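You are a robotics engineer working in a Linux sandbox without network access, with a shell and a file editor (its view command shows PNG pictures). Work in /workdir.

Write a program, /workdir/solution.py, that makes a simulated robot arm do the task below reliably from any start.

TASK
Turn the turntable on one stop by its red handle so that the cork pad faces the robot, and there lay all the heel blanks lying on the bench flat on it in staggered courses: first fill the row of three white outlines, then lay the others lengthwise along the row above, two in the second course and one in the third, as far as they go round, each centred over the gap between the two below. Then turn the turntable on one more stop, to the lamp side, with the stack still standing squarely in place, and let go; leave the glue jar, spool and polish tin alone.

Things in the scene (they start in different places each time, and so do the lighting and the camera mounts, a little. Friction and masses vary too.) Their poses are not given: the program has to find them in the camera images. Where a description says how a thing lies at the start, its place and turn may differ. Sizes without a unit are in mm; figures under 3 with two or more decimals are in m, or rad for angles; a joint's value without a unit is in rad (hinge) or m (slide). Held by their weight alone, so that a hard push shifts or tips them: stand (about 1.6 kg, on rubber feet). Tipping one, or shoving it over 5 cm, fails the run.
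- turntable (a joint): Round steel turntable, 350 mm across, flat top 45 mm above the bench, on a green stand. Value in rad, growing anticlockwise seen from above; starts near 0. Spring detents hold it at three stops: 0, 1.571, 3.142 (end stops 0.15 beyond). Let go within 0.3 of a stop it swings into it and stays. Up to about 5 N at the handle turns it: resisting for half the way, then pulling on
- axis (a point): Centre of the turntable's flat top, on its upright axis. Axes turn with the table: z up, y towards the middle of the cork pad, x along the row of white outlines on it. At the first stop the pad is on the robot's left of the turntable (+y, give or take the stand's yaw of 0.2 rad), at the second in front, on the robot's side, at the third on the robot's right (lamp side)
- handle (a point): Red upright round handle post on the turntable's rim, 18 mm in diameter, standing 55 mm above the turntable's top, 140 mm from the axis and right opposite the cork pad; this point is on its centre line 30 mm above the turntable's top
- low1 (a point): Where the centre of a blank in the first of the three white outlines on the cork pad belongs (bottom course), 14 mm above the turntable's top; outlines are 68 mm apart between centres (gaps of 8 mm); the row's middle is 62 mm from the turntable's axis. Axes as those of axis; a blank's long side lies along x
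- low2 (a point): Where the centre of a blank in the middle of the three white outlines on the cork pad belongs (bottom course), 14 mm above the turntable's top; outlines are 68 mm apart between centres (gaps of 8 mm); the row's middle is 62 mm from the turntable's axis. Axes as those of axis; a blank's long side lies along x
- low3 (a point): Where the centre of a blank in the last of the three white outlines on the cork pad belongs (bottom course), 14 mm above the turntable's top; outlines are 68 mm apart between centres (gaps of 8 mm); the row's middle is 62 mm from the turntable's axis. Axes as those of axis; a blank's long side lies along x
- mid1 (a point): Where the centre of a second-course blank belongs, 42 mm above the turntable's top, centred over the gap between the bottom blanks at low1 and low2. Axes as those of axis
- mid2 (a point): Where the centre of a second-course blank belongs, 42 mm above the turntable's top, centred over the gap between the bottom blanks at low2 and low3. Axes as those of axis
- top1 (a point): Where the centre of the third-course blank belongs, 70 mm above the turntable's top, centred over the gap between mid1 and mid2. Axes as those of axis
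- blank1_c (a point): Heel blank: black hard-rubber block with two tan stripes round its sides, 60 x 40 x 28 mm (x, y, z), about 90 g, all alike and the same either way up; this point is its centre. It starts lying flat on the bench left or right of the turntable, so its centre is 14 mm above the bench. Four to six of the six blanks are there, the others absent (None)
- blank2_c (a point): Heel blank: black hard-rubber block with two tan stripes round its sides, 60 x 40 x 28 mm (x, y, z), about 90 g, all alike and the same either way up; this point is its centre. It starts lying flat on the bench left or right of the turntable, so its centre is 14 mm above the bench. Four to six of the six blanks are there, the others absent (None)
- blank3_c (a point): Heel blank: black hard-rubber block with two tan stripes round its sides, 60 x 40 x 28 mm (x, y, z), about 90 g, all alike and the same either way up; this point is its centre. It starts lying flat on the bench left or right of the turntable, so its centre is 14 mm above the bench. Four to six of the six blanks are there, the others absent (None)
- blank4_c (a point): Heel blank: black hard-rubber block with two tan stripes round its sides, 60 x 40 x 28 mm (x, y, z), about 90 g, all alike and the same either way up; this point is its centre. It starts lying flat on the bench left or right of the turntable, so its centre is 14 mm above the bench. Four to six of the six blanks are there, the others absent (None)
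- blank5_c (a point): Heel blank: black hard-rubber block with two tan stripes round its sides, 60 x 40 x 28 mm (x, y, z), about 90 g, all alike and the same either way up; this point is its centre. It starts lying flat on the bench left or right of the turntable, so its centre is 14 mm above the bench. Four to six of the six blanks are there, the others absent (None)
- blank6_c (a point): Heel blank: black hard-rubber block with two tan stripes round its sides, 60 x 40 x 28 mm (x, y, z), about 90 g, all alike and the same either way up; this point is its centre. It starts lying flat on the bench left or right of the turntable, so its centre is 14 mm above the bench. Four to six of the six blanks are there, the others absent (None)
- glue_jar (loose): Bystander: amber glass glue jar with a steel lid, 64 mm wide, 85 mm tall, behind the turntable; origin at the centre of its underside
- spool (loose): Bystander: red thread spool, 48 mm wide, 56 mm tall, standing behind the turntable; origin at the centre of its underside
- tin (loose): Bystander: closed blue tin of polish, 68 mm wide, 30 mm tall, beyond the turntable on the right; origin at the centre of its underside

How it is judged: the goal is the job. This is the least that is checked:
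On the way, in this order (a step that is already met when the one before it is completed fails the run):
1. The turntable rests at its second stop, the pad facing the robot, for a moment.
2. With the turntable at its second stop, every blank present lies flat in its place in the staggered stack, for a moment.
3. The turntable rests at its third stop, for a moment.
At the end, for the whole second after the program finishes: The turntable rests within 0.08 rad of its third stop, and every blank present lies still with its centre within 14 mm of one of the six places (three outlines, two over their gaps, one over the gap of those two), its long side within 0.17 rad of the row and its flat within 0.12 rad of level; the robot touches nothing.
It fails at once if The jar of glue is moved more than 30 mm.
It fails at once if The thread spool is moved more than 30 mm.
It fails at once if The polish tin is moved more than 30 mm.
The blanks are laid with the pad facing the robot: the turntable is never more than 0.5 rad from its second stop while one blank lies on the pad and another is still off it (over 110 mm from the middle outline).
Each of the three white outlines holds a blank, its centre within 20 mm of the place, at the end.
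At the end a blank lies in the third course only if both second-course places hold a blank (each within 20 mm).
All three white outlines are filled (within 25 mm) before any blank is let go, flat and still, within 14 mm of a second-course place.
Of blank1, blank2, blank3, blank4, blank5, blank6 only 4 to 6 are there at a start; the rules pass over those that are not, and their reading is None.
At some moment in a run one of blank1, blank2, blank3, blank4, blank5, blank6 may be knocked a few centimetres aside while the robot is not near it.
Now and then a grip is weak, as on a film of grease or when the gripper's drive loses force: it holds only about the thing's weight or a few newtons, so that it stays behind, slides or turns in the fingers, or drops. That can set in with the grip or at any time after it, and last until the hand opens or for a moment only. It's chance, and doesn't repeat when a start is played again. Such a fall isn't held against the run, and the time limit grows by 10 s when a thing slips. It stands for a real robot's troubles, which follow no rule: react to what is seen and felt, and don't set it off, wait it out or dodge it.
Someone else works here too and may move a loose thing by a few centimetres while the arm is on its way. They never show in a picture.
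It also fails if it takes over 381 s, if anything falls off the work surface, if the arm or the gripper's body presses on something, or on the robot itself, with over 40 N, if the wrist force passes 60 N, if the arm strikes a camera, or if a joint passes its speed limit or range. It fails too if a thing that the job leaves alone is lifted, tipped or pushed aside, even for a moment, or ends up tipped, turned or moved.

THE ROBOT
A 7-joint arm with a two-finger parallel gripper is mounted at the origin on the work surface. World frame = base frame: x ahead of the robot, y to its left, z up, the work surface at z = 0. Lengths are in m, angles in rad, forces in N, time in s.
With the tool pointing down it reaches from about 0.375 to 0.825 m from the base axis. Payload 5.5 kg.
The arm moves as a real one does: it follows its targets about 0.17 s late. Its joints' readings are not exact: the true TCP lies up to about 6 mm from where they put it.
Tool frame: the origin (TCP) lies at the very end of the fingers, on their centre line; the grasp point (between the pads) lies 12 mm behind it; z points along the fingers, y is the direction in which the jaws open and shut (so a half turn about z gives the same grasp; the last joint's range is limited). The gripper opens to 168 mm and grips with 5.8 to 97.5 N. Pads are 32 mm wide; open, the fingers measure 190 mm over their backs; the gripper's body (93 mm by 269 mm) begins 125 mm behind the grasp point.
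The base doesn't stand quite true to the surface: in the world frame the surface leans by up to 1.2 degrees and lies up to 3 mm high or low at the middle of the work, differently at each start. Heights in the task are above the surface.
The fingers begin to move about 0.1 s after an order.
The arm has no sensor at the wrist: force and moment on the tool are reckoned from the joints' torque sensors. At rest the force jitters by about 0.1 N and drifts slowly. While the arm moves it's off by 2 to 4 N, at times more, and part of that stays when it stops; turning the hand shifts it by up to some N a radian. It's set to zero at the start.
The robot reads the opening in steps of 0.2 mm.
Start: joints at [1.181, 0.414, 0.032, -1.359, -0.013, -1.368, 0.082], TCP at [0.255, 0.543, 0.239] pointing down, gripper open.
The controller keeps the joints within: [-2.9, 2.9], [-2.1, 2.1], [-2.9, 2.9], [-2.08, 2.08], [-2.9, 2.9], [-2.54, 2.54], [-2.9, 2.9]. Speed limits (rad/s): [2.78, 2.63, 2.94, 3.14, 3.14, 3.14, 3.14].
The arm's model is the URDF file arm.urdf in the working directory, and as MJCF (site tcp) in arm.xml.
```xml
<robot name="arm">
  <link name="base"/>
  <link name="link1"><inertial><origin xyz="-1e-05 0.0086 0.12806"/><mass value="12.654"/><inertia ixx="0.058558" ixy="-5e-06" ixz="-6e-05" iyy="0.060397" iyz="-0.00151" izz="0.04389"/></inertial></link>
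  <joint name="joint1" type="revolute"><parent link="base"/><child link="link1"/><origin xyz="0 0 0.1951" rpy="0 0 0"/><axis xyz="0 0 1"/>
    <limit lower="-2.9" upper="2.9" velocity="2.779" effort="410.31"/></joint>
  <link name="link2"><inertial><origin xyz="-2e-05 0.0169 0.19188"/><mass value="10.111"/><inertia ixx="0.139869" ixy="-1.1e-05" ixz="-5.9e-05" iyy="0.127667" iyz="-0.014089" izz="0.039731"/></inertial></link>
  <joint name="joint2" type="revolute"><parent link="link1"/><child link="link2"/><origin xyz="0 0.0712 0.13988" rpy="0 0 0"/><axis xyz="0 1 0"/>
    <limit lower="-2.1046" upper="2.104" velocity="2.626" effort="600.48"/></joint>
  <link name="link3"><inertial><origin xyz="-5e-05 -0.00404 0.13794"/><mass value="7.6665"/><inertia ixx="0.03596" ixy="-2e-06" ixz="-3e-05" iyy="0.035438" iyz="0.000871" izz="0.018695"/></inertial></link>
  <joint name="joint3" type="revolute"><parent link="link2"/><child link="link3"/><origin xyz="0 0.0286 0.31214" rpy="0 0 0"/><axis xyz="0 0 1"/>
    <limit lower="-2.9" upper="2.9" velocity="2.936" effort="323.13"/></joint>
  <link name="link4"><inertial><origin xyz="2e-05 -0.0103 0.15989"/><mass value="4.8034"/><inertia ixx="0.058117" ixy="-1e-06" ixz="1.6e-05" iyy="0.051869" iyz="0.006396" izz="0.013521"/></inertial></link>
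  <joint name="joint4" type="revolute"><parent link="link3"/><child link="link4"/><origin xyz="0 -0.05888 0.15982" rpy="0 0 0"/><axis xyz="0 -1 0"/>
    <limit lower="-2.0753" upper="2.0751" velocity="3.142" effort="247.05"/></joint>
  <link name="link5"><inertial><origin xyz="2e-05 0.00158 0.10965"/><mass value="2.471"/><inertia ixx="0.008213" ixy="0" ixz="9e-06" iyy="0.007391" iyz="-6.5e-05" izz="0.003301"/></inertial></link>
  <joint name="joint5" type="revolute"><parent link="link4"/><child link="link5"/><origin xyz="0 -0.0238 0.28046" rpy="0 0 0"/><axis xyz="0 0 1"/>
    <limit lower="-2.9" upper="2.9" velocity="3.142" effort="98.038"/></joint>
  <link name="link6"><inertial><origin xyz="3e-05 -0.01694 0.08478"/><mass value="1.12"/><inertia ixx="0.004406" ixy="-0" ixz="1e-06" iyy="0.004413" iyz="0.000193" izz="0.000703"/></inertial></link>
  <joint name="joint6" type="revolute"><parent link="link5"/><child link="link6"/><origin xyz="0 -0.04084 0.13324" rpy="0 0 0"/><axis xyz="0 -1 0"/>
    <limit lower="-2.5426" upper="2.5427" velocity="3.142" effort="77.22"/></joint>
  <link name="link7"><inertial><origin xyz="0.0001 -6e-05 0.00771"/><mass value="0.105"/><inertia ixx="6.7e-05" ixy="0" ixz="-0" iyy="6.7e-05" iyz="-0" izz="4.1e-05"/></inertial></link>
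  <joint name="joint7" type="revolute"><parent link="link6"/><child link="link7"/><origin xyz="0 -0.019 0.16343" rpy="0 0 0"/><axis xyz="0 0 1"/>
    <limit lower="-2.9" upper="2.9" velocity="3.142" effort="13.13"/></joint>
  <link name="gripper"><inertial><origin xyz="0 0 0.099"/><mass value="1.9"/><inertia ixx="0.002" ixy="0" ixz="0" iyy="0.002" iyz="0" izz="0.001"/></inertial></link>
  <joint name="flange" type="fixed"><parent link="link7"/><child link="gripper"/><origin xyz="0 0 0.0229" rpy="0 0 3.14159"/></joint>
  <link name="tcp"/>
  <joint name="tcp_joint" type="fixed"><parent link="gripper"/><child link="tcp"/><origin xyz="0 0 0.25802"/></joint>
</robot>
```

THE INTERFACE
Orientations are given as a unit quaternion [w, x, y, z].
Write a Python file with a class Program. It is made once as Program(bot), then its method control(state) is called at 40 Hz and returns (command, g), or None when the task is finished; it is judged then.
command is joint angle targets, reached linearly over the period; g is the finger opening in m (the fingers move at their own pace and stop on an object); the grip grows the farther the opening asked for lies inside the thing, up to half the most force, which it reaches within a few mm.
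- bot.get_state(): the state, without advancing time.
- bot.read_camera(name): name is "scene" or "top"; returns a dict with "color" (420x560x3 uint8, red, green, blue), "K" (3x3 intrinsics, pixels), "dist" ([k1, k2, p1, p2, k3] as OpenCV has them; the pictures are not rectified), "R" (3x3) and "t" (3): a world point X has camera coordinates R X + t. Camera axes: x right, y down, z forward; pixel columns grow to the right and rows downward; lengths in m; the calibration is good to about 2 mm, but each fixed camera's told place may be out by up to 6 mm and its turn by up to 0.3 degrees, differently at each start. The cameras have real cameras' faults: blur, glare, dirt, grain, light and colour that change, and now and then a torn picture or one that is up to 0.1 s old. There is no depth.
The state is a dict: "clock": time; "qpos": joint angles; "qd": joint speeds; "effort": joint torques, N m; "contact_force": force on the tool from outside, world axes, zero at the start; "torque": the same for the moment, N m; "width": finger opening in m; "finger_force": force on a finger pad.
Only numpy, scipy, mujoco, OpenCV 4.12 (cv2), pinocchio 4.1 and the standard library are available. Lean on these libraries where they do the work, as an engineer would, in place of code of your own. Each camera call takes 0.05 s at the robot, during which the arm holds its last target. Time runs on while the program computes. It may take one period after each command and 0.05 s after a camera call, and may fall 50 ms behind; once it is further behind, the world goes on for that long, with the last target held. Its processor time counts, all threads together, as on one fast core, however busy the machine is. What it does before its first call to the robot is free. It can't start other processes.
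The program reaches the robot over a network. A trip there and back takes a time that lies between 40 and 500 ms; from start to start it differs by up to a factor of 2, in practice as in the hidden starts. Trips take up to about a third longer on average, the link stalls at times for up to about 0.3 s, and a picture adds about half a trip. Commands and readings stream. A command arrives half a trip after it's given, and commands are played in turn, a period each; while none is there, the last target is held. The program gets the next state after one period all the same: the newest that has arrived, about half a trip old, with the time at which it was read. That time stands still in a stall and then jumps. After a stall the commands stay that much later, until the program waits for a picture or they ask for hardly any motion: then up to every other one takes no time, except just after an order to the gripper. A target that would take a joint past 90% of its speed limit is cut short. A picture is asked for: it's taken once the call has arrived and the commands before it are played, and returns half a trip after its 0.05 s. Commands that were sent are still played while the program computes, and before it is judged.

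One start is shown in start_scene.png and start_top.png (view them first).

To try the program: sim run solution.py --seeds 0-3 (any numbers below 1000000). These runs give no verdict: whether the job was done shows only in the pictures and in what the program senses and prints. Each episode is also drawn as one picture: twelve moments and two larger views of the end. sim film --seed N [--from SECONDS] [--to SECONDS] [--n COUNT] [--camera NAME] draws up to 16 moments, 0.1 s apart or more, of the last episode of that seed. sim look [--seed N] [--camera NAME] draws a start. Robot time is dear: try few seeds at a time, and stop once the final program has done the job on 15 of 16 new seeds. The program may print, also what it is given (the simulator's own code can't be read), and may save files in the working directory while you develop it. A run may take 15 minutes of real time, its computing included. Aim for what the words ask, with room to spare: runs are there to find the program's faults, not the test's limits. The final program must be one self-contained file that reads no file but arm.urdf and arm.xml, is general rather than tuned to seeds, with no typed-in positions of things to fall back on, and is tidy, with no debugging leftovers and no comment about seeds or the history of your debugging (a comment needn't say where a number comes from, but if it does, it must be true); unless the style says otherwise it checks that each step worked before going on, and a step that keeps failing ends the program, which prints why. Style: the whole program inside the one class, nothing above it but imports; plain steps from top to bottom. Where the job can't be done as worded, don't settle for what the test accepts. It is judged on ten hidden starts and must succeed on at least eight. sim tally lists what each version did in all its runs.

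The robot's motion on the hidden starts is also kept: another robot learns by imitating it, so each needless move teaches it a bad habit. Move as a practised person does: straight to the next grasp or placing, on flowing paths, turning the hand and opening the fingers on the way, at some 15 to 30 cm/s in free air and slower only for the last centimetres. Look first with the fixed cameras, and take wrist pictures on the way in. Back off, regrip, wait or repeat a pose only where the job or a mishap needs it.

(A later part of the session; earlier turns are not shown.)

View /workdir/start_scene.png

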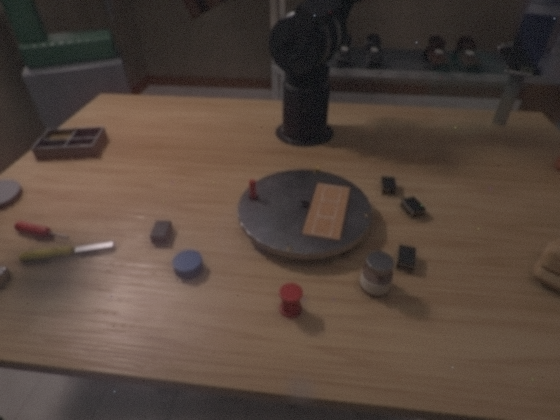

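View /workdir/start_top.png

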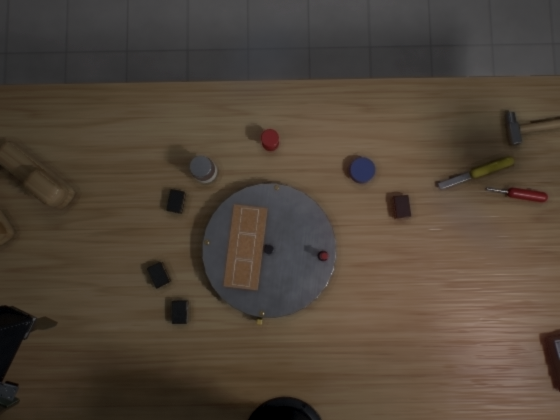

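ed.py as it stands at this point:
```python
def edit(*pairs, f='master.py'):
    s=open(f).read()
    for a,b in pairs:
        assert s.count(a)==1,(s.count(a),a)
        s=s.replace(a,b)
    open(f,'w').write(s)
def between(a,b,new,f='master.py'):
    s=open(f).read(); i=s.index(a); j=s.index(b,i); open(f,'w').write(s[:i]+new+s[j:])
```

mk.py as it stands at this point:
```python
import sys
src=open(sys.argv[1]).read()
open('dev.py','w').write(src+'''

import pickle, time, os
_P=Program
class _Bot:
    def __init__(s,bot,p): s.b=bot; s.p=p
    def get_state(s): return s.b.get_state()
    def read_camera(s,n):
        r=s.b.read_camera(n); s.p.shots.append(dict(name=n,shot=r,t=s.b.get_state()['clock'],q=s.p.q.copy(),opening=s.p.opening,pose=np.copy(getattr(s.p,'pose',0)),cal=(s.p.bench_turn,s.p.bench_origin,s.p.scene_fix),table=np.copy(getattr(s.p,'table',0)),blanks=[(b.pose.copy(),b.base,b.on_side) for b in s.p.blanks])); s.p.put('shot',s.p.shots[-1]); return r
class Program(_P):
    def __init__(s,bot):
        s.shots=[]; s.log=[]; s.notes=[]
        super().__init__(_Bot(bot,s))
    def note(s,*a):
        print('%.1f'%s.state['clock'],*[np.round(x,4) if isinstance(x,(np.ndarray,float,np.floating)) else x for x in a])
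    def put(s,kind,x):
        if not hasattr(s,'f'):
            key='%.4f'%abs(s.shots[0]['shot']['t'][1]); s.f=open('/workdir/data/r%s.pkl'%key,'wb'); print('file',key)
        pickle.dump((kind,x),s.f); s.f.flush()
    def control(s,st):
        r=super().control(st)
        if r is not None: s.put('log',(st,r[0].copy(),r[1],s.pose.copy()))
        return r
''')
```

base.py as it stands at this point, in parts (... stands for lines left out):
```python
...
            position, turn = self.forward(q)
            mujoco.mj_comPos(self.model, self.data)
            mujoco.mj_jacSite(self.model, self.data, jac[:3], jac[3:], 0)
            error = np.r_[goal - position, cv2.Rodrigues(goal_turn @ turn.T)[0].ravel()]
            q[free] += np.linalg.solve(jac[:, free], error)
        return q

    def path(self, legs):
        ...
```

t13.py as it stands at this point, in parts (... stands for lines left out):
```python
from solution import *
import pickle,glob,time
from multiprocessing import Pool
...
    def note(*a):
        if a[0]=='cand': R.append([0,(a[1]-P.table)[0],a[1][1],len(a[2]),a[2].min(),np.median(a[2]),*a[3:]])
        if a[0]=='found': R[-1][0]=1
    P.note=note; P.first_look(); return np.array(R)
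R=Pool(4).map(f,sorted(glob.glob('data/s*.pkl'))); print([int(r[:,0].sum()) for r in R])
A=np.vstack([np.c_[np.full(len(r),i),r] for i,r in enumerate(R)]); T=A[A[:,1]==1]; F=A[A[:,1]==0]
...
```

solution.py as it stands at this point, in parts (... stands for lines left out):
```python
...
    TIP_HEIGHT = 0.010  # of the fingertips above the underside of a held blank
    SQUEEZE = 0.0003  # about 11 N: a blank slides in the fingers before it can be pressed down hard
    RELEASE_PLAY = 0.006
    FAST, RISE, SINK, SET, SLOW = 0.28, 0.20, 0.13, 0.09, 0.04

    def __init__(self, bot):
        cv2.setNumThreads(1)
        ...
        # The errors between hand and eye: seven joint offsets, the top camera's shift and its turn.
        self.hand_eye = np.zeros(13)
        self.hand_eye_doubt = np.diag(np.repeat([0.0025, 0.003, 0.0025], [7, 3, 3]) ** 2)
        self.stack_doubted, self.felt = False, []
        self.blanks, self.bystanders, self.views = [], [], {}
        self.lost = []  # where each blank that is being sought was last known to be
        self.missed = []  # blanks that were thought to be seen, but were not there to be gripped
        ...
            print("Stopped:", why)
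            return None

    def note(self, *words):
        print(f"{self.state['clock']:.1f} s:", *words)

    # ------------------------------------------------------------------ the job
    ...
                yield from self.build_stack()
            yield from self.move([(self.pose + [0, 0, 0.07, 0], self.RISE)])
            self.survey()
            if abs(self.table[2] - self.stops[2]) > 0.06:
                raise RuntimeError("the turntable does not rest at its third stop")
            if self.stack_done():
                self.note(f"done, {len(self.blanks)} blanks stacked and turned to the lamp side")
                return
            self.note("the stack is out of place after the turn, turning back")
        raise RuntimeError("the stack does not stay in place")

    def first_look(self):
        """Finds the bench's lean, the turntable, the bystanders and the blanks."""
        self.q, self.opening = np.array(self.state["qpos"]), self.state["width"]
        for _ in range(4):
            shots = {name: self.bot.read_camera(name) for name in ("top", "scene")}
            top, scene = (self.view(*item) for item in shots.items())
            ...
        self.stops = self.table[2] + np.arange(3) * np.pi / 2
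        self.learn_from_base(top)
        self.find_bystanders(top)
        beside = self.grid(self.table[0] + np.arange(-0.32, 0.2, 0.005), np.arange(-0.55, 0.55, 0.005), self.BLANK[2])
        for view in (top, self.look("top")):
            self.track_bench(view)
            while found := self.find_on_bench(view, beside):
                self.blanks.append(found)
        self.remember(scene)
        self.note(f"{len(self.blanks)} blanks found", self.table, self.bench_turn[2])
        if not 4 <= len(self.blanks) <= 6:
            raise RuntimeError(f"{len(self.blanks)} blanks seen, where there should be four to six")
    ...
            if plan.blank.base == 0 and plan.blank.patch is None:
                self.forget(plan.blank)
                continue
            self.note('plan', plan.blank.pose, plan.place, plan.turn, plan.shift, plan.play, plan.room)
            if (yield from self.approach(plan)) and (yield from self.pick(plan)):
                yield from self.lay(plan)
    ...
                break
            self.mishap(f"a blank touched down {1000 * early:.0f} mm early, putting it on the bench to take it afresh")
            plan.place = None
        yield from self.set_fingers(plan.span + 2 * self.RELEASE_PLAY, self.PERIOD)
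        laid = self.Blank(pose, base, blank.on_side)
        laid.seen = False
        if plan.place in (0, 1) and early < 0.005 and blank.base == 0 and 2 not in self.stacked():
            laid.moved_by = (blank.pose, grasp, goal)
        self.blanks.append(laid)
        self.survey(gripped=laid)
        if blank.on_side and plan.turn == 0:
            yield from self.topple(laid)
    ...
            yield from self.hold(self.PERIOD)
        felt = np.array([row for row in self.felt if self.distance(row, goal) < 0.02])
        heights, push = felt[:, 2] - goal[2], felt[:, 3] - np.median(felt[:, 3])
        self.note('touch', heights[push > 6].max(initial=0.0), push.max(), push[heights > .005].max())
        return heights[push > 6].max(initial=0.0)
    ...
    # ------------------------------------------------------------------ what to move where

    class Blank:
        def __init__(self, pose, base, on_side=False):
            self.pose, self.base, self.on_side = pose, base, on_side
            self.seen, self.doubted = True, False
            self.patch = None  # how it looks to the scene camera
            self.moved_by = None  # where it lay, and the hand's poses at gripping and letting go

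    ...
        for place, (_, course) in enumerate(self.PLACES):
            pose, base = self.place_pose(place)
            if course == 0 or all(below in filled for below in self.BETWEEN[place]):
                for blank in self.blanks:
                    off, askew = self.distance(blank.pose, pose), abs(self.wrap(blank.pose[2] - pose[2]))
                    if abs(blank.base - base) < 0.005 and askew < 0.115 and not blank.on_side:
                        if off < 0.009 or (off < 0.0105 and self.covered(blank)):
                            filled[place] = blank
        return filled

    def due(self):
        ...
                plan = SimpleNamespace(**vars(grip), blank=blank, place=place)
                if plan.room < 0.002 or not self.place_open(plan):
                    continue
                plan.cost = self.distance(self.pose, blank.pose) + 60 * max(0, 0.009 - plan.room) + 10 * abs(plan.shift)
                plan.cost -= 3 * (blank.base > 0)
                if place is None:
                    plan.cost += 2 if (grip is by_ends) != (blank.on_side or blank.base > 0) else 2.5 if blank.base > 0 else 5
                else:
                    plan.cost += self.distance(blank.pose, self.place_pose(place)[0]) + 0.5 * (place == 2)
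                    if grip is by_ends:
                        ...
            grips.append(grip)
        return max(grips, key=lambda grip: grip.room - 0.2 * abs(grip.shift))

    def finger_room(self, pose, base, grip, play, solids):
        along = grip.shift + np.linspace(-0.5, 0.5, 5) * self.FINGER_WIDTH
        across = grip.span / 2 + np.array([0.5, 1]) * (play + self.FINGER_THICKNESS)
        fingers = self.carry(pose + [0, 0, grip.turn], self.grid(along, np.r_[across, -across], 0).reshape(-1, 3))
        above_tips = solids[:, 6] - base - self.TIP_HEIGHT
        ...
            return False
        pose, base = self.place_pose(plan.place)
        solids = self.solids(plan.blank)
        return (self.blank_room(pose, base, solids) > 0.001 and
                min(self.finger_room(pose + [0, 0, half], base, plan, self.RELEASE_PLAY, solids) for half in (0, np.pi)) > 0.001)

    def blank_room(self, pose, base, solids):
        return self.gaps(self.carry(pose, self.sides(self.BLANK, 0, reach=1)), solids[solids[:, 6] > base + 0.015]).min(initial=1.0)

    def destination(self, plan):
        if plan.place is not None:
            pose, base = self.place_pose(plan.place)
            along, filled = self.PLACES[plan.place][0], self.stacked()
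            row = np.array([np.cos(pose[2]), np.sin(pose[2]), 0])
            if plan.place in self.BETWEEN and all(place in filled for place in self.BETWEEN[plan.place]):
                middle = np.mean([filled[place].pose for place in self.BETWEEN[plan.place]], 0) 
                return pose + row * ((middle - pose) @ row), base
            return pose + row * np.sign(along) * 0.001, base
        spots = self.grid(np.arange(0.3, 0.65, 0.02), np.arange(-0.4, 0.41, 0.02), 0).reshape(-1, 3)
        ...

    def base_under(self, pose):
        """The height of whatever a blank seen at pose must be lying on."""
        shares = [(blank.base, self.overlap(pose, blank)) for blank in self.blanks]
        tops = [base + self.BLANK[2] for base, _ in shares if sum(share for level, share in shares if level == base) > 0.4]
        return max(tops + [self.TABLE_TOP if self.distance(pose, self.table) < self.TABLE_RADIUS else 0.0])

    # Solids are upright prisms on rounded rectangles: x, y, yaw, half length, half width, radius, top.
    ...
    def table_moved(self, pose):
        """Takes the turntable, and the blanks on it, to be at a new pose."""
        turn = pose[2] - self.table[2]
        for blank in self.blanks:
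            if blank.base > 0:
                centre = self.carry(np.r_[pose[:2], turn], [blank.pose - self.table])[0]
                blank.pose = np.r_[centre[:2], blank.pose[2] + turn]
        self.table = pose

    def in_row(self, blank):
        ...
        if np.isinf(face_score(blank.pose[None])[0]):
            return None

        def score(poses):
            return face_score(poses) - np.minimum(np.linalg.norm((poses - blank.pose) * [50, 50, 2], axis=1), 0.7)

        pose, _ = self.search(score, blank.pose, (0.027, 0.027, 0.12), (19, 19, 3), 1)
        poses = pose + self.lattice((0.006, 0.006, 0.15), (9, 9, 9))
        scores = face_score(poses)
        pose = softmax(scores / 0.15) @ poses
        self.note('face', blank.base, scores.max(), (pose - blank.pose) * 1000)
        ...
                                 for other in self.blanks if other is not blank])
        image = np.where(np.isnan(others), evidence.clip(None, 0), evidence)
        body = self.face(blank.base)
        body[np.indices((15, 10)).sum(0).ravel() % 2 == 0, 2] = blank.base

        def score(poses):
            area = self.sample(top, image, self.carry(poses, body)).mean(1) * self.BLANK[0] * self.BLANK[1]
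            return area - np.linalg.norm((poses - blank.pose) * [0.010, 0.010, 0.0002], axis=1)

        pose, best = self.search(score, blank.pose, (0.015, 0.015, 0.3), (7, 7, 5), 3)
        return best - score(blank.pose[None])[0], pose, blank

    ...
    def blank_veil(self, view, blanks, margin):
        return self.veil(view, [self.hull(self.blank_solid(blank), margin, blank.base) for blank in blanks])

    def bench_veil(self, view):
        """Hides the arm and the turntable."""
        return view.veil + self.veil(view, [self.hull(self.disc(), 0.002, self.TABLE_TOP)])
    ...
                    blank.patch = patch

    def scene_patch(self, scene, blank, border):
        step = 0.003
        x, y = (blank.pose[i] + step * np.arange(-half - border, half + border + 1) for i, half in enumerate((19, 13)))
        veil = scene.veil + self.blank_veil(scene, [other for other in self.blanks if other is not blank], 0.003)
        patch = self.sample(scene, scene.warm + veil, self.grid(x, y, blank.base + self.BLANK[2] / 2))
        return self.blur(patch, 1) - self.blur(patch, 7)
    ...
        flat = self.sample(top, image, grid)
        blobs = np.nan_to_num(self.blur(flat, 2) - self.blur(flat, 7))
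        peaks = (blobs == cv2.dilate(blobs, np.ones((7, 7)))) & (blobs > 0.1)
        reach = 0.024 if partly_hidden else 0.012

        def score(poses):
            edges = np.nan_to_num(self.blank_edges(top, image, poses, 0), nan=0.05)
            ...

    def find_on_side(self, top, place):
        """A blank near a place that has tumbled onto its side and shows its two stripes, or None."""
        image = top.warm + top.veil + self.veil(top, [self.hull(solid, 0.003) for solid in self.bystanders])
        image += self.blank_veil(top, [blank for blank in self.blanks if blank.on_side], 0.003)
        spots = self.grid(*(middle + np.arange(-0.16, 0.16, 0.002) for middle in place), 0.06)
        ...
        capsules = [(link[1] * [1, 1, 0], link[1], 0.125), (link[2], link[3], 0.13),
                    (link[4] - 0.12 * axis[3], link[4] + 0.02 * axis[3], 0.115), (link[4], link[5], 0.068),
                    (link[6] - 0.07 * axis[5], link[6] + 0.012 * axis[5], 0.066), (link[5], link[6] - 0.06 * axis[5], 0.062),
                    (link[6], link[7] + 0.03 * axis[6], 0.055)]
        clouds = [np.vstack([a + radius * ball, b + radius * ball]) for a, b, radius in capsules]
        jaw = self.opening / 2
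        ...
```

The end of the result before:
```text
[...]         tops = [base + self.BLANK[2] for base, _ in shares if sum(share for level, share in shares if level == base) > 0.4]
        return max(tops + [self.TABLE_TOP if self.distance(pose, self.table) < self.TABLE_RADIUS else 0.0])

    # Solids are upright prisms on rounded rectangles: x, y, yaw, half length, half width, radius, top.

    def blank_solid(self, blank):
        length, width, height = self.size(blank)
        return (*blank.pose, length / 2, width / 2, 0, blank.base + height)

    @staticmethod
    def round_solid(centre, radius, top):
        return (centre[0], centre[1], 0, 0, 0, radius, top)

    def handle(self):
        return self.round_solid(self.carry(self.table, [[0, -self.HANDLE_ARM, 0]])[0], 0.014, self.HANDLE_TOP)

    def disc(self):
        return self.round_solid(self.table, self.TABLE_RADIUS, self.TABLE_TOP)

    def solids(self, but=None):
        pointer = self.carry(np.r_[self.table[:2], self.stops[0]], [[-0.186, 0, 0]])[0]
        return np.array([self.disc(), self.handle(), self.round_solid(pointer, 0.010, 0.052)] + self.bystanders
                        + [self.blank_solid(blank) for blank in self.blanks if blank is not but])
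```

```bash
cd /workdir && python - <<'E'
from ed import *
edit(("""            if abs(self.table[2] - self.stops[2]) > 0.06:
                raise RuntimeError("the turntable does not rest at its third stop")
            if self.stack_done():
                self.note(f"done, {len(self.blanks)} blanks stacked and turned to the lamp side")
                return
            self.note("the stack is out of place after the turn, turning back")
        raise RuntimeError("the stack does not stay in place")
""","""            if self.stack_done():
                break
            self.note("the stack is out of place after the turn, turning back")
        else:
            raise RuntimeError("the stack does not stay in place")
        if abs(self.table[2] - self.stops[2]) > 0.08:
            raise RuntimeError("the turntable does not rest at its third stop")
        worst = max(self.distance(blank.pose, self.place_pose(place)[0]) for place, blank in self.stacked().items())
        self.note(f"done: turned by {self.table[2] - self.stops[0]:.2f} rad, blanks seen within {1000 * worst:.0f} mm")
"""),
(''' blanks found", self.table, self.bench_turn[2])''',''' blanks found")'''),
("""    def note(self, *words):
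        print(f"{self.state['clock']:.1f} s:", *words)""","""    def note(self, words):
        print(f"{self.state['clock']:.1f} s: {words}")"""),
("""        yield from self.set_fingers(plan.span + 2 * self.RELEASE_PLAY, self.PERIOD)
        laid = self.Blank(pose, base, blank.on_side)
        laid.seen = False
        if plan.place in (0, 1) and early < 0.005 and blank.base == 0 and 2 not in self.stacked():
            laid.moved_by = (blank.pose, grasp, goal)
        self.blanks.append(laid)
""","""        laid = self.Blank(pose, base, blank.on_side, seen=False)
        clean = early < 0.005 and self.state["finger_force"] > 0.1
        if clean and plan.place in (0, 1) and blank.base == 0 and 2 not in self.stacked():
            laid.moved_by = (blank.pose, grasp, goal)
        self.blanks.append(laid)
        yield from self.set_fingers(plan.span + 2 * self.RELEASE_PLAY, self.PERIOD)
"""),
("""        def __init__(self, pose, base, on_side=False):
            self.pose, self.base, self.on_side = pose, base, on_side
            self.seen, self.doubted = True, False
""","""        \"\"\"What is known of one blank; base is the height of its underside.\"\"\"

        def __init__(self, pose, base, on_side=False, seen=True):
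            self.pose, self.base, self.on_side, self.seen = pose, base, on_side, seen
            self.doubted = False  # the last picture did not show it here
"""),
("""                plan.cost = self.distance(self.pose, blank.pose) + 60 * max(0, 0.009 - plan.room) + 10 * abs(plan.shift)
                plan.cost -= 3 * (blank.base > 0)
                if place is None:
                    plan.cost += 2 if (grip is by_ends) != (blank.on_side or blank.base > 0) else 2.5 if blank.base > 0 else 5
""","""                plan.cost = self.distance(self.pose, blank.pose) - 3 * (blank.base > 0)
                plan.cost += 60 * max(0, 0.009 - plan.room) + 10 * abs(plan.shift)
                if place is None:
                    needless = grip is by_sides and blank.base == 0 and not blank.on_side
                    plan.cost += 2 + 0.5 * (grip is by_ends) + 3 * needless
"""),
("        self.stack_doubted, self.felt = False, []\n","        self.stack_doubted = False  # the last picture showed a change in the stack\n        self.felt = []  # the hand's place and the upward force on it, along the last loaded move\n"),
("""        beside = self.grid(self.table[0] + np.arange(-0.32, 0.2, 0.005), np.arange(-0.55, 0.55, 0.005), self.BLANK[2])
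""","""        beside = self.grid(self.table[0] + np.arange(-0.32, 0.2, 0.005), np.arange(-0.5, 0.5, 0.005), self.BLANK[2])
"""),
("""    def finger_room(self, pose, base, grip, play, solids):
""","""    def finger_room(self, pose, base, grip, play, solids):
        \"\"\"The least gap between the solids and fingers that stand open by play on each side of a blank.\"\"\"
"""),
("""        return (self.blank_room(pose, base, solids) > 0.001 and
                min(self.finger_room(pose + [0, 0, half], base, plan, self.RELEASE_PLAY, solids) for half in (0, np.pi)) > 0.001)
""","""        rooms = [self.finger_room(pose + [0, 0, half], base, plan, self.RELEASE_PLAY, solids) for half in (0, np.pi)]
        return min(*rooms, self.blank_room(pose, base, solids)) > 0.001
"""),
("""        return self.gaps(self.carry(pose, self.sides(self.BLANK, 0, reach=1)), solids[solids[:, 6] > base + 0.015]).min(initial=1.0)
""","""        outline = self.carry(pose, self.sides(self.BLANK, 0, reach=1))
        return self.gaps(outline, solids[solids[:, 6] > base + 0.015]).min(initial=1.0)
"""),
("    def destination(self, plan):\n","    def destination(self, plan):\n        \"\"\"The pose and base for the plan's blank: its place in the stack, or else an open spot on the bench.\"\"\"\n"),
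("self.BETWEEN[plan.place]], 0) \n","self.BETWEEN[plan.place]], 0)\n"),
)
E
grep -v "self.note('" master.py | awk 'length>120{print NR": "$0}'
```

```text
224:         across *= max((1, -1), key=lambda side: self.gaps(self.pose[None] + 0.07 * side * across, self.solids(blank)).min())
405:         tops = [base + self.BLANK[2] for base, _ in shares if sum(share for level, share in shares if level == base) > 0.4]
452:         return np.array([np.cos(heading), np.sin(heading)]) @ np.c_[self.hand_eye_rows(place, hand), hand[:2] - place[:2]]
529:         legs += [(line[0], self.RISE)] + [(point, min(self.FAST, 0.13 + 3 * self.distance(point, goal))) for point in line[1:]]
540:             if all(np.isfinite(self.sample(view, self.veil(view, hulls), region[None])).all() for view in self.views.values()):
549:         seconds = np.maximum(np.linalg.norm(change[:, :3], axis=1) / [speed for _, speed in legs], abs(change[:, 3]) / 1.7)
604:             q[free] += np.linalg.solve(jacobian[:, free], np.r_[goal - position, cv2.Rodrigues(goal_turn @ turn.T)[0].ravel()])
618:                 if self.track_stack(top, gripped) and self.track_bench(top, gripped) and not self.seek(top, partly_hidden):
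620:         if any(blank.base == 0 and blank.seen and blank.patch is None and blank is not gripped for blank in self.blanks):
664:         gone = [blank for blank in gone if blank.base == max(other.base for other in gone)]  # it may now hide a lower one
759:         return self.grid(np.linspace(-0.028, 0.028, 15), np.linspace(-0.018, 0.018, 10), base + self.BLANK[2]).reshape(-1, 3)
808:         inside, outside = (self.carry(blank.pose[None], self.sides(self.BLANK, self.BLANK[2], grow)) for grow in (-0.007, 0.008))
809:         steps = [self.sample(top, image + veil, inside) - self.sample(top, image + around, outside) for image in (top.rubber, -top.warm)]
833:             shown = 0 if blank.patch is None else (np.nansum(blank.patch ** 2 + 0 * patch[border:-border, border:-border])
840:             shift = 0.003 * np.array([i - border + self.peak(match[i - 1:i + 2, j]), j - border + self.peak(match[i, j - 1:j + 2]), 0])
903:         pose, _ = self.search(score, np.r_[grid.reshape(-1, 3)[rim.argmax(), :2], 0], (0.003, 0.003, np.pi), (3, 3, 127), 1)
914:         cues = [(view.grey, *rim), (view.grey, *pad), (view.grey, flanks, studs), (view.bright, np.vstack([line, line]), np.vstack(beside))]
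915:         shown = [np.ones(len(on)) if veil is None else np.isfinite(self.contrast(view, veil, about[None], on, off)[0]) * 1.0
917:         return lambda poses: sum(self.contrast(view, image, poses, on, off) @ weights for (image, on, off), weights in zip(cues, shown))
921:         for image, radius, height in ((top.grey, 0.034, 0.030), (top.red, 0.024, 0.056), (top.grey + 0.6 * top.bright, 0.032, 0.085)):
933:         known = self.blank_veil(top, self.blanks, 0.002) + self.veil(top, [self.hull(solid, 0.003) for solid in self.bystanders])
946:             pose, _ = self.search(score, centre * [1, 1, 0], (reach, reach, np.pi / 2), (round(reach / 0.002) + 1,) * 2 + (13,), 3)
968:             lines = self.grid(np.linspace(-0.028, 0.028, 15), np.array([-12, -7, 0, 7, 12]) / 1000, base + self.ON_SIDE[2])
1032:         outside = self.sample(top, maps, self.carry(pose[None], self.sides(self.BLANK, height, 0.007))).reshape(4, -1, 3)
1047:         return self.search(lambda poses: np.nan_to_num(self.blank_edges(top, image, poses, base)).mean(2).clip(0) @ weights,
1070:         view.bright, view.warm, view.grey, view.red = (red + green + blue) / 3, (red + green) / 2, blue - red, red - green
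1085:                     (link[6] - 0.07 * axis[5], link[6] + 0.012 * axis[5], 0.066), (link[5], link[6] - 0.06 * axis[5], 0.062),
1112:         return np.float32(np.stack([x * bend * view.K[0, 0] + view.K[0, 2], y * bend * view.K[1, 1] + view.K[1, 2]], -1))
1170:         return np.stack([x + cos * points[:, 0] - sin * points[:, 1], y + sin * points[:, 0] + cos * points[:, 1], points[:, 2] + 0 * x], -1)
```

```bash
cd /workdir && cat > e4.py <<'E'
from ed import *
edit(
("""        across *= max((1, -1), key=lambda side: self.gaps(self.pose[None] + 0.07 * side * across, self.solids(blank)).min())
""","""        rooms = self.gaps(self.pose + np.outer([0.07, -0.07], across), self.solids(blank)).min(1)
        across *= 1 if rooms[0] > rooms[1] else -1
"""),
("""        shares = [(blank.base, self.overlap(pose, blank)) for blank in self.blanks]
        tops = [base + self.BLANK[2] for base, _ in shares if sum(share for level, share in shares if level == base) > 0.4]
""","""        tops = [base + self.BLANK[2] for base in {blank.base for blank in self.blanks}
                if sum(self.overlap(pose, blank) for blank in self.blanks if blank.base == base) > 0.4]
"""),
("""        return np.array([np.cos(heading), np.sin(heading)]) @ np.c_[self.hand_eye_rows(place, hand), hand[:2] - place[:2]]
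""","""        along = np.array([np.cos(heading), np.sin(heading)])
        return along @ np.c_[self.hand_eye_rows(place, hand), hand[:2] - place[:2]]
"""),
("""        legs += [(line[0], self.RISE)] + [(point,""","""        legs += [(line[0], self.RISE)]
        legs += [(point,"""),
("""            if all(np.isfinite(self.sample(view, self.veil(view, hulls), region[None])).all() for view in self.views.values()):
""","""            if np.isfinite([self.sample(view, self.veil(view, hulls), region[None]) for view in self.views.values()]).all():
""".replace("            if np.isfinite([self.sample(view, self.veil(view, hulls), region[None]) for view in self.views.values()]).all():","            veiled = [self.sample(view, self.veil(view, hulls), region[None]) for view in self.views.values()]\n            if np.isfinite(veiled).all():")),
("""        seconds = np.maximum(np.linalg.norm(change[:, :3], axis=1) / [speed for _, speed in legs], abs(change[:, 3]) / 1.7)
""","""        seconds = np.linalg.norm(change[:, :3], axis=1) / [speed for _, speed in legs]
        seconds = np.maximum(seconds, abs(change[:, 3]) / self.SPIN)
"""),
("0.28, 0.20, 0.13, 0.09, 0.04\n","0.28, 0.20, 0.13, 0.09, 0.04  # m/s\n    SPIN = 1.7  # rad/s\n"),
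("""            q[free] += np.linalg.solve(jacobian[:, free], np.r_[goal - position, cv2.Rodrigues(goal_turn @ turn.T)[0].ravel()])
""","""            error = np.r_[goal - position, cv2.Rodrigues(goal_turn @ turn.T)[0].ravel()]
            q[free] += np.linalg.solve(jacobian[:, free], error)
"""),
("""                if self.track_stack(top, gripped) and self.track_bench(top, gripped) and not self.seek(top, partly_hidden):
""","""                steady = self.track_stack(top, gripped) and self.track_bench(top, gripped)
                if steady and not self.seek(top, partly_hidden):
"""),
("""        if any(blank.base == 0 and blank.seen and blank.patch is None and blank is not gripped for blank in self.blanks):
""","""        if any(blank is not gripped for blank in self.unremembered()):
"""),
("""        gone = [blank for blank in gone if blank.base == max(other.base for other in gone)]  # it may now hide a lower one
""","""        # A blank that has slid away may hide a lower one, which only seems to have gone.
        gone = [blank for blank in gone if blank.base == max(other.base for other in gone)]
"""),
("""        return self.grid(np.linspace(-0.028, 0.028, 15), np.linspace(-0.018, 0.018, 10), base + self.BLANK[2]).reshape(-1, 3)
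""","""        along, across = np.linspace(-0.028, 0.028, 15), np.linspace(-0.018, 0.018, 10)
        return self.grid(along, across, base + self.BLANK[2]).reshape(-1, 3)
"""),
("""        inside, outside = (self.carry(blank.pose[None], self.sides(self.BLANK, self.BLANK[2], grow)) for grow in (-0.007, 0.008))
        steps = [self.sample(top, image + veil, inside) - self.sample(top, image + around, outside) for image in""","""        inside, outside = (self.carry(blank.pose[None], self.sides(self.BLANK, self.BLANK[2], grow))
                           for grow in (-0.007, 0.008))
        steps = [self.sample(top, image + veil, inside) - self.sample(top, image + around, outside)
                 for image in"""),
("""            shown = 0 if blank.patch is None else (np.nansum(blank.patch ** 2 + 0 * patch[border:-border, border:-border])
                                                   / np.nansum(blank.patch ** 2))
""","""            unveiled = np.isfinite(patch[border:-border, border:-border])
            shown = 0 if blank.patch is None else np.nansum(blank.patch[unveiled] ** 2) / np.nansum(blank.patch ** 2)
"""),
("""            shift = 0.003 * np.array([i - border + self.peak(match[i - 1:i + 2, j]), j - border + self.peak(match[i, j - 1:j + 2]), 0])
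""","""            summit = np.array([i + self.peak(match[i - 1:i + 2, j]), j + self.peak(match[i, j - 1:j + 2])])
            shift = np.r_[self.PATCH_STEP * (summit - border), 0]
"""),
("""        step = 0.003
        x, y = (blank.pose[i] + step * np.arange(-half - border, half + border + 1) for i, half in enumerate((19, 13)))
""","""        x, y = (middle + self.PATCH_STEP * np.arange(-half - border, half + border + 1)
                for middle, half in zip(blank.pose, (19, 13)))
"""),
("    SPIN = 1.7  # rad/s\n","    SPIN = 1.7  # rad/s\n    PATCH_STEP = 0.003\n"),
("""        for blank in self.blanks:
            if blank.base == 0 and blank.seen and blank.patch is None:
                patch = self.scene_patch(scene, blank, 16)[16:-16, 16:-16]
                if np.isfinite(patch).mean() > 0.4:
                    blank.patch = patch
""","""        for blank in self.unremembered():
            patch = self.scene_patch(scene, blank, 16)[16:-16, 16:-16]
            if np.isfinite(patch).mean() > 0.4:
                blank.patch = patch

    def unremembered(self):
        return [blank for blank in self.blanks if blank.base == 0 and blank.seen and blank.patch is None]
"""),
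("""        pose, _ = self.search(score, np.r_[grid.reshape(-1, 3)[rim.argmax(), :2], 0], (0.003""","""        centre = grid.reshape(-1, 3)[rim.argmax()] * [1, 1, 0]
        pose, _ = self.search(score, centre, (0.003"""),
("(view.grey, flanks, studs), (view.bright","(view.grey, flanks, studs),\n                (view.bright"),
("""        shown = [np.ones(len(on)) if veil is None else np.isfinite(self.contrast(view, veil, about[None], on, off)[0]) * 1.0
                 for _, on, off in cues]
        return lambda poses: sum(self.contrast(view, image, poses, on, off) @ weights for (image, on, off), weights in zip(cues, shown))
""","""        shown = [slice(None) if veil is None else np.isfinite(self.contrast(view, veil, about[None], on, off)[0])
                 for _, on, off in cues]
        return lambda poses: sum(self.contrast(view, image, poses, on, off)[:, part].sum(1)
                                 for (image, on, off), part in zip(cues, shown))
"""),
("""        for image, radius, height in ((top.grey, 0.034, 0.030), (top.red, 0.024, 0.056), (top.grey + 0.6 * top.bright, 0.032, 0.085)):
""","""        tin, spool, jar = (top.grey, 0.034, 0.030), (top.red, 0.024, 0.056), (top.grey + 0.6 * top.bright, 0.032, 0.085)
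        for image, radius, height in (tin, spool, jar):
"""),
("""        known = self.blank_veil(top, self.blanks, 0.002) + self.veil(top, [self.hull(solid, 0.003) for solid in self.bystanders])
        veil = known + self.bench_veil(top)
""","""        veil = self.bench_veil(top) + self.bystander_veil(top) + self.blank_veil(top, self.blanks, 0.002)
"""),
("top.warm + top.veil + self.veil(top, [self.hull(solid, 0.003) for solid in self.bystanders])","top.warm + top.veil + self.bystander_veil(top)"),
("    def bench_veil(","    def bystander_veil(self, view):\n        return self.veil(view, [self.hull(solid, 0.003) for solid in self.bystanders])\n\n    def bench_veil("),
("        reach = 0.024 if partly_hidden else 0.012\n","        reach, count = (0.024, 13) if partly_hidden else (0.012, 7)\n"),
("(round(reach / 0.002) + 1,) * 2 + (13,), 3)","(count, count, 13), 3)"),
("""            lines = self.grid(np.linspace(-0.028, 0.028, 15), np.array([-12, -7, 0, 7, 12]) / 1000, base + self.ON_SIDE[2])
""","""            lines = self.grid(np.linspace(-0.028, 0.028, 15), [-0.012, -0.007, 0, 0.007, 0.012], base + self.ON_SIDE[2])
"""),
("""        outside = self.sample(top, maps, self.carry(pose[None], self.sides(self.BLANK, height, 0.007))).reshape(4, -1, 3)
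""","""        outside = self.sample(top, maps, self.carry(pose, self.sides(self.BLANK, height, 0.007)).reshape(4, -1, 3))
"""),
("""        return self.search(lambda poses: np.nan_to_num(self.blank_edges(top, image, poses, base)).mean(2).clip(0) @ weights,
                           pose, (0.005, 0.005, 0.1))[0]
""","""
        def score(poses):
            return np.nan_to_num(self.blank_edges(top, image, poses, base)).mean(2).clip(0) @ weights

        return self.search(score, pose, (0.005, 0.005, 0.1))[0]
"""),
("""        view.bright, view.warm, view.grey, view.red = (red + green + blue) / 3, (red + green) / 2, blue - red, red - green
""","""        view.bright, view.warm = (red + green + blue) / 3, (red + green) / 2
        view.grey, view.red = blue - red, red - green
"""),
("0.066), (link[5], link[6] - 0.06 * axis[5], 0.062),\n                    (link[6], link[7]","0.066),\n                    (link[5], link[6] - 0.06 * axis[5], 0.062), (link[6], link[7]"),
("""        return np.float32(np.stack([x * bend * view.K[0, 0] + view.K[0, 2], y * bend * view.K[1, 1] + view.K[1, 2]], -1))
""","""        column, row = x * bend * view.K[0, 0] + view.K[0, 2], y * bend * view.K[1, 1] + view.K[1, 2]
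        return np.float32(np.stack([column, row], -1))
"""),
("""        return np.stack([x + cos * points[:, 0] - sin * points[:, 1], y + sin * points[:, 0] + cos * points[:, 1], points[:, 2] + 0 * x], -1)
""","""        u, v, z = points.T
        return np.stack([x + cos * u - sin * v, y + sin * u + cos * v, z + 0 * x], -1)
"""),
("""        body[np.indices((15, 10)).sum(0).ravel() % 2 == 0, 2] = blank.base
""","""        body[np.indices((15, 10)).sum(0).ravel() % 2 == 0, 2] = blank.base  # its sides show as well as its top
"""),
)
E
python e4.py; cat > build.sh <<'E'
grep -v "self.note('" master.py | sed 's/^            for blank in shown:\n//' > solution.py
python - <<'P'
s=open('solution.py').read(); compile(s,'s','exec')
P
python mk.py master.py
E
sh build.sh; awk 'length>120{print NR": "$0}' solution.py; python -m pyflakes solution.py 2>&1 | head; sed -i 's/from solution import/from master import/' t13.py; sed -i 's/P.note=note;/P.note=note;/' t13.py; python t13.py | head -1; sed -n '440,$p' solution.py | sed -n '170,420p'
```

```text
[5, 5, 5, 4, 4, 6, 5, 5, 5, 5, 5, 5, 5, 5, 6, 4, 5, 4, 6, 5, 5, 4, 6, 6]
            mujoco.mj_comPos(self.model, self.data)
            mujoco.mj_jacSite(self.model, self.data, jacobian[:3], jacobian[3:], 0)
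            error = np.r_[goal - position, cv2.Rodrigues(goal_turn @ turn.T)[0].ravel()]
            q[free] += np.linalg.solve(jacobian[:, free], error)
        return q

    # ------------------------------------------------------------------ keeping track of things

    def survey(self, gripped=None, learn=False, partly_hidden=False):
        """Brings the turntable and the blanks up to date. A change counts once a second picture bears it out.

        With learn, the handle is between the jaws and the hand-eye error is updated from where it is seen.
        """
        for _ in range(8):
            top = self.look("top")
            if self.track_table(top, learn):
                learn = False
                steady = self.track_stack(top, gripped) and self.track_bench(top, gripped)
                if steady and not self.seek(top, partly_hidden):
                    break
        if any(blank is not gripped for blank in self.unremembered()):
            self.remember(self.look("scene"))

    def track_table(self, top, learn):
        """Refits the turntable if enough of its pad shows. True if its axis is where it was."""
        veil = top.veil + self.blank_veil(top, self.blanks, 0.005)
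        pad = self.carry(self.table[None], self.sides(self.PAD, self.TABLE_TOP, 0, (0, self.ROW)))
        at_handle = self.distance(self.pose, self.handle()) < 0.03
        if np.isfinite(self.sample(top, top.veil, pad)).mean() < (0.2 if at_handle else 0.6):
            return True
        pose, _ = self.search(self.table_score(top, veil, self.table), self.table, (0, 0, 0.14), (1, 1, 19), 2)
        score = self.table_score(top, veil, pose)
        pose, _ = self.search(score, pose, (0.004, 0.004, 0.02))
        steady = self.distance(pose, self.table) < 0.003
        if steady:
            pose, _ = self.search(score, self.table + [0.1, 0.1, 1] * (pose - self.table), (0, 0, 0.02), (1, 1, 9))
        self.table_moved(pose)
        if steady and learn and self.bot.get_state()["width"] < 0.021:
            self.learn(self.lead(np.array(self.handle()), self.pose, self.table[2]))
        return steady

    def table_moved(self, pose):
        """Takes the turntable, and the blanks on it, to be at a new pose."""
        turn = pose[2] - self.table[2]
        for blank in self.blanks:
            if blank.base > 0:
                centre = self.carry(np.r_[pose[:2], turn], [blank.pose - self.table])[0]
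                blank.pose = np.r_[centre[:2], blank.pose[2] + turn]
        self.table = pose

    def in_row(self, blank):
        row = np.array([(*self.place_pose(2)[0], 0.085, 0.014, 0, 0)])
        return self.gaps(blank.pose[None], row)[0, 0] < 0

    def track_stack(self, top, gripped):
        """Follows the blanks on the turntable. True if none has left its place."""
        shown = [blank for blank in self.blanks if blank.base > 0 and blank is not gripped and not blank.on_side
                 and np.isfinite(self.on_face(top, top.veil, blank)).mean() > 0.7]
        evidence = self.cover_evidence(top, shown) if shown and not self.lost else None
        if evidence is None:
            return True
        before, poses = self.stacked().keys(), {blank: blank.pose for blank in shown}
        faces = {blank: self.find_face(top, blank) for blank in shown if not self.covered(blank)}
        gone = [blank for blank, face in faces.items() if self.has_gone(top, evidence, blank, face)]
        # A blank that has slid away may hide a lower one, which only seems to have gone.
        gone = [blank for blank in gone if blank.base == max(other.base for other in gone)]
        if not gone:
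            for blank, face in faces.items():
                blank.pose = blank.pose if face is None else face
            self.fit_row(top, evidence, [blank for blank in shown if self.in_row(blank) and faces.get(blank) is None])
        steady = not gone and self.stacked().keys() == before
        if steady:
            for blank in shown:
                if blank.moved_by is not None:
                    blank.pose = self.sharpen(top, top.veil, blank.pose, blank.base)
                    self.learn_from_blank(blank)
                    blank.moved_by = None
        elif self.stack_doubted:
            self.mishap("the stack has been disturbed")
            for blank in shown:
                blank.moved_by = None
            for blank in gone:
                self.forget(blank)
        else:
            for blank in shown:
                blank.pose = poses[blank]
        self.stack_doubted = not steady and not self.stack_doubted
        return steady

    def find_face(self, top, blank):
        """The pose of the clear top face nearest to where a blank should lie, or None."""
        face_score = self.face_score(top, blank.base)
        if np.isinf(face_score(blank.pose[None])[0]):
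            return None

        def score(poses):
            return face_score(poses) - np.minimum(np.linalg.norm((poses - blank.pose) * [50, 50, 2], axis=1), 0.7)

        pose, _ = self.search(score, blank.pose, (0.027, 0.027, 0.12), (19, 19, 3), 1)
        poses = pose + self.lattice((0.006, 0.006, 0.15), (9, 9, 9))
        scores = face_score(poses)
        pose = softmax(scores / 0.15) @ poses
        return pose if scores.max() > 2.2 else None

    def has_gone(self, top, evidence, blank, face):
        """Whether an uncovered blank on the turntable lies nowhere near where it did."""
        if face is not None:
            return self.distance(face, blank.pose) > 0.013
        return self.in_row(blank) and (self.shows_gap(top, evidence, blank) or
                                       self.distance(self.better_cover(top, evidence, blank)[1], blank.pose) > 0.013)

    def fit_row(self, top, evidence, row):
        """Shifts the blanks in the row until together they cover just the cork that is seen to be covered."""
        for _ in range(4 if row else 0):
            gain, pose, blank = max((self.better_cover(top, evidence, blank) for blank in row), key=lambda fit: fit[0])
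            if gain < 150e-6:
                break
            blank.pose = pose

    def cover_evidence(self, top, blanks):
        """A map that is 1 where the pad is covered with rubber, -1 where there is no rubber and 0 if unclear."""
        z, row = self.TABLE_TOP, (0, self.ROW)
        maps = np.dstack([top.rubber, top.grey]) + top.veil[..., None]
        margin = self.carry(self.table[None], self.sides(self.PAD, z, -0.010, row, 20)[:40])
        cork = self.sample(top, maps + self.blank_veil(top, self.blanks, 0.003)[..., None], margin)[0]
        if np.isfinite(cork).mean() < 0.25:
            return None
        cork = np.nanpercentile(cork, 25, axis=0)
        black = np.nanmedian(np.vstack([self.on_face(top, maps, blank) for blank in blanks]), 0)
        share = (maps - cork) / np.maximum(black - cork, [0.7, 0.25])
        evidence = np.minimum((share[..., 0] - 0.66) / 0.17, (share[..., 1] - 0.45) / 0.2).clip(-1, 1)
        pad = self.veil(top, [self.carry(self.table, self.sides(np.array(self.PAD) - 0.008, z, 0, row, 2, 1))])
        return np.float32(np.nan_to_num(np.where(np.isnan(pad), evidence, evidence.clip(None, 0))))

    def better_cover(self, top, evidence, blank):
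        """The area that a blank would explain better at a nearby pose, that pose, and the blank."""
        slits = [0, 0, 0, 0.008, 0, 0, 0]  # in shadow they pass for rubber
        others = self.veil(top, [self.hull(np.add(self.blank_solid(other), slits), 0.002, other.base)
                                 for other in self.blanks if other is not blank])
        image = np.where(np.isnan(others), evidence.clip(None, 0), evidence)
        body = self.face(blank.base)
        body[np.indices((15, 10)).sum(0).ravel() % 2 == 0, 2] = blank.base  # its sides show as well as its top

        def score(poses):
            area = self.sample(top, image, self.carry(poses, body)).mean(1) * self.BLANK[0] * self.BLANK[1]
            return area - np.linalg.norm((poses - blank.pose) * [0.010, 0.010, 0.0002], axis=1)

        pose, best = self.search(score, blank.pose, (0.015, 0.015, 0.3), (7, 7, 5), 3)
        return best - score(blank.pose[None])[0], pose, blank

    def shows_gap(self, top, evidence, blank):
        """Whether bare cork, or the slit between two blanks, shows where a blank's face should be."""
        strips = self.on_face(top, np.dstack([top.warm, top.grey]) + top.veil[..., None], blank).reshape(15, 10, 2)
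        profile = strips[1:-1, 2:-2].mean(1)
        steps = np.array([profile[2:-2] - profile[:-4], profile[2:-2] - profile[4:]])
        slit = np.nan_to_num(np.maximum(steps.min(0), -steps.max(0))).max()
        bare = (self.on_face(top, evidence, blank).reshape(15, 10)[1:-1, 1:-1] < -0.5).mean()
        return bare > 0.15 or (blank.base > self.TABLE_TOP and slit > 0.25)

    def face(self, base):
        along, across = np.linspace(-0.028, 0.028, 15), np.linspace(-0.018, 0.018, 10)
        return self.grid(along, across, base + self.BLANK[2]).reshape(-1, 3)

    def on_face(self, view, image, blank):
        return self.sample(view, image, self.carry(blank.pose[None], self.face(blank.base)))[0]

    def track_bench(self, top, gripped=None):
        """Refits the blanks on the bench and drops those that have gone. True if all is as it was."""
        steady = True
        for blank in [blank for blank in self.blanks if blank.base == 0 and blank is not gripped and not blank.on_side]:
            pose = self.refit(top, blank)
            fits = self.outline_holds(top, blank) and (pose is None or self.distance(pose, blank.pose) < 0.003)
            if fits and pose is not None:
                blank.pose, blank.seen = pose, True
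            elif not fits:
                if blank.doubted:
                    self.forget(blank)
            blank.doubted, steady = not fits, steady and fits
        return steady

    def seek(self, top, partly_hidden):
        """Looks round each place where a blank was lost. True if that turns one up."""
        for index, place in enumerate(self.lost):
            spots = self.grid(*(middle + np.arange(-0.2, 0.2, 0.005) for middle in place), self.BLANK[2])
            found = (self.find_on_side(top, place) or self.find_on_bench(top, spots, partly_hidden)
                     or self.find_on_table(top, place, 1.0 if partly_hidden else 2.2))
            if found:
                self.blanks.append(found)
                del self.lost[index]
                return True
        return False

    def blank_veil(self, view, blanks, margin):
        return self.veil(view, [self.hull(self.blank_solid(blank), margin, blank.base) for blank in blanks])

    def bystander_veil(self, view):
        return self.veil(view, [self.hull(solid, 0.003) for solid in self.bystanders])

    def bench_veil(self, view):
        """Hides the arm and the turntable."""
        return view.veil + self.veil(view, [self.hull(self.disc(), 0.002, self.TABLE_TOP)])

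    def refit(self, top, blank):
        """The blank's pose from its edges, or None if too little of them shows."""
        veil = self.bench_veil(top)
        if (np.isfinite(self.blank_edges(top, veil, blank.pose[None], 0)[0]).sum(1) >= 5).sum() < 3:
            return None
        return self.sharpen(top, veil, blank.pose, 0)

    def outline_holds(self, top, blank):
        """Whether every stretch of a blank's outline that shows has rubber inside it and none outside."""
        veil = self.bench_veil(top)
        around = veil + self.blank_veil(top, [other for other in self.blanks if other is not blank], 0.004)
        inside, outside = (self.carry(blank.pose[None], self.sides(self.BLANK, self.BLANK[2], grow))
                           for grow in (-0.007, 0.008))
        steps = [self.sample(top, image + veil, inside) - self.sample(top, image + around, outside)
                 for image in (top.rubber, -top.warm)]
        broken = (np.reshape(steps, (2, 4, 4, -1)).mean(3).max(0) < 0.06).any(1)
        return broken.sum() < 2  # on one side a shadow may be as dark as rubber

    def remember(self, scene):
        """Keeps how each blank on the bench looks to the scene camera, which still sees it under the hand."""
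        for blank in self.unremembered():
            patch = self.scene_patch(scene, blank, 16)[16:-16, 16:-16]
            if np.isfinite(patch).mean() > 0.4:
                blank.patch = patch

    def unremembered(self):
        return [blank for blank in self.blanks if blank.base == 0 and blank.seen and blank.patch is None]

    def scene_patch(self, scene, blank, border):
        x, y = (middle + self.PATCH_STEP * np.arange(-half - border, half + border + 1)
                for middle, half in zip(blank.pose, (19, 13)))
        veil = scene.veil + self.blank_veil(scene, [other for other in self.blanks if other is not blank], 0.003)
        patch = self.sample(scene, scene.warm + veil, self.grid(x, y, blank.base + self.BLANK[2] / 2))
        return self.blur(patch, 1) - self.blur(patch, 7)

    def sightings(self, blanks, target):
        """Each blank's shift since it was last seen: zero if it has not moved, None if that is unclear."""
        scene, border, shifts = self.look("scene"), 16, []
        for blank in blanks:
            patch = self.scene_patch(scene, blank, border)
            unveiled = np.isfinite(patch[border:-border, border:-border])
            shown = 0 if blank.patch is None else np.nansum(blank.patch[unveiled] ** 2) / np.nansum(blank.patch ** 2)
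            if shown < (0.35 if blank is target else 0.55):
                shifts.append(None if blank is target else np.zeros(3))
                continue
            match = self.correlate(patch, blank.patch)
            i, j = np.array(np.unravel_index(match[1:-1, 1:-1].argmax(), (2 * border - 1,) * 2)) + 1
            summit = np.array([i + self.peak(match[i - 1:i + 2, j]), j + self.peak(match[i, j - 1:j + 2])])
            shift = np.r_[self.PATCH_STEP * (summit - border), 0]
```

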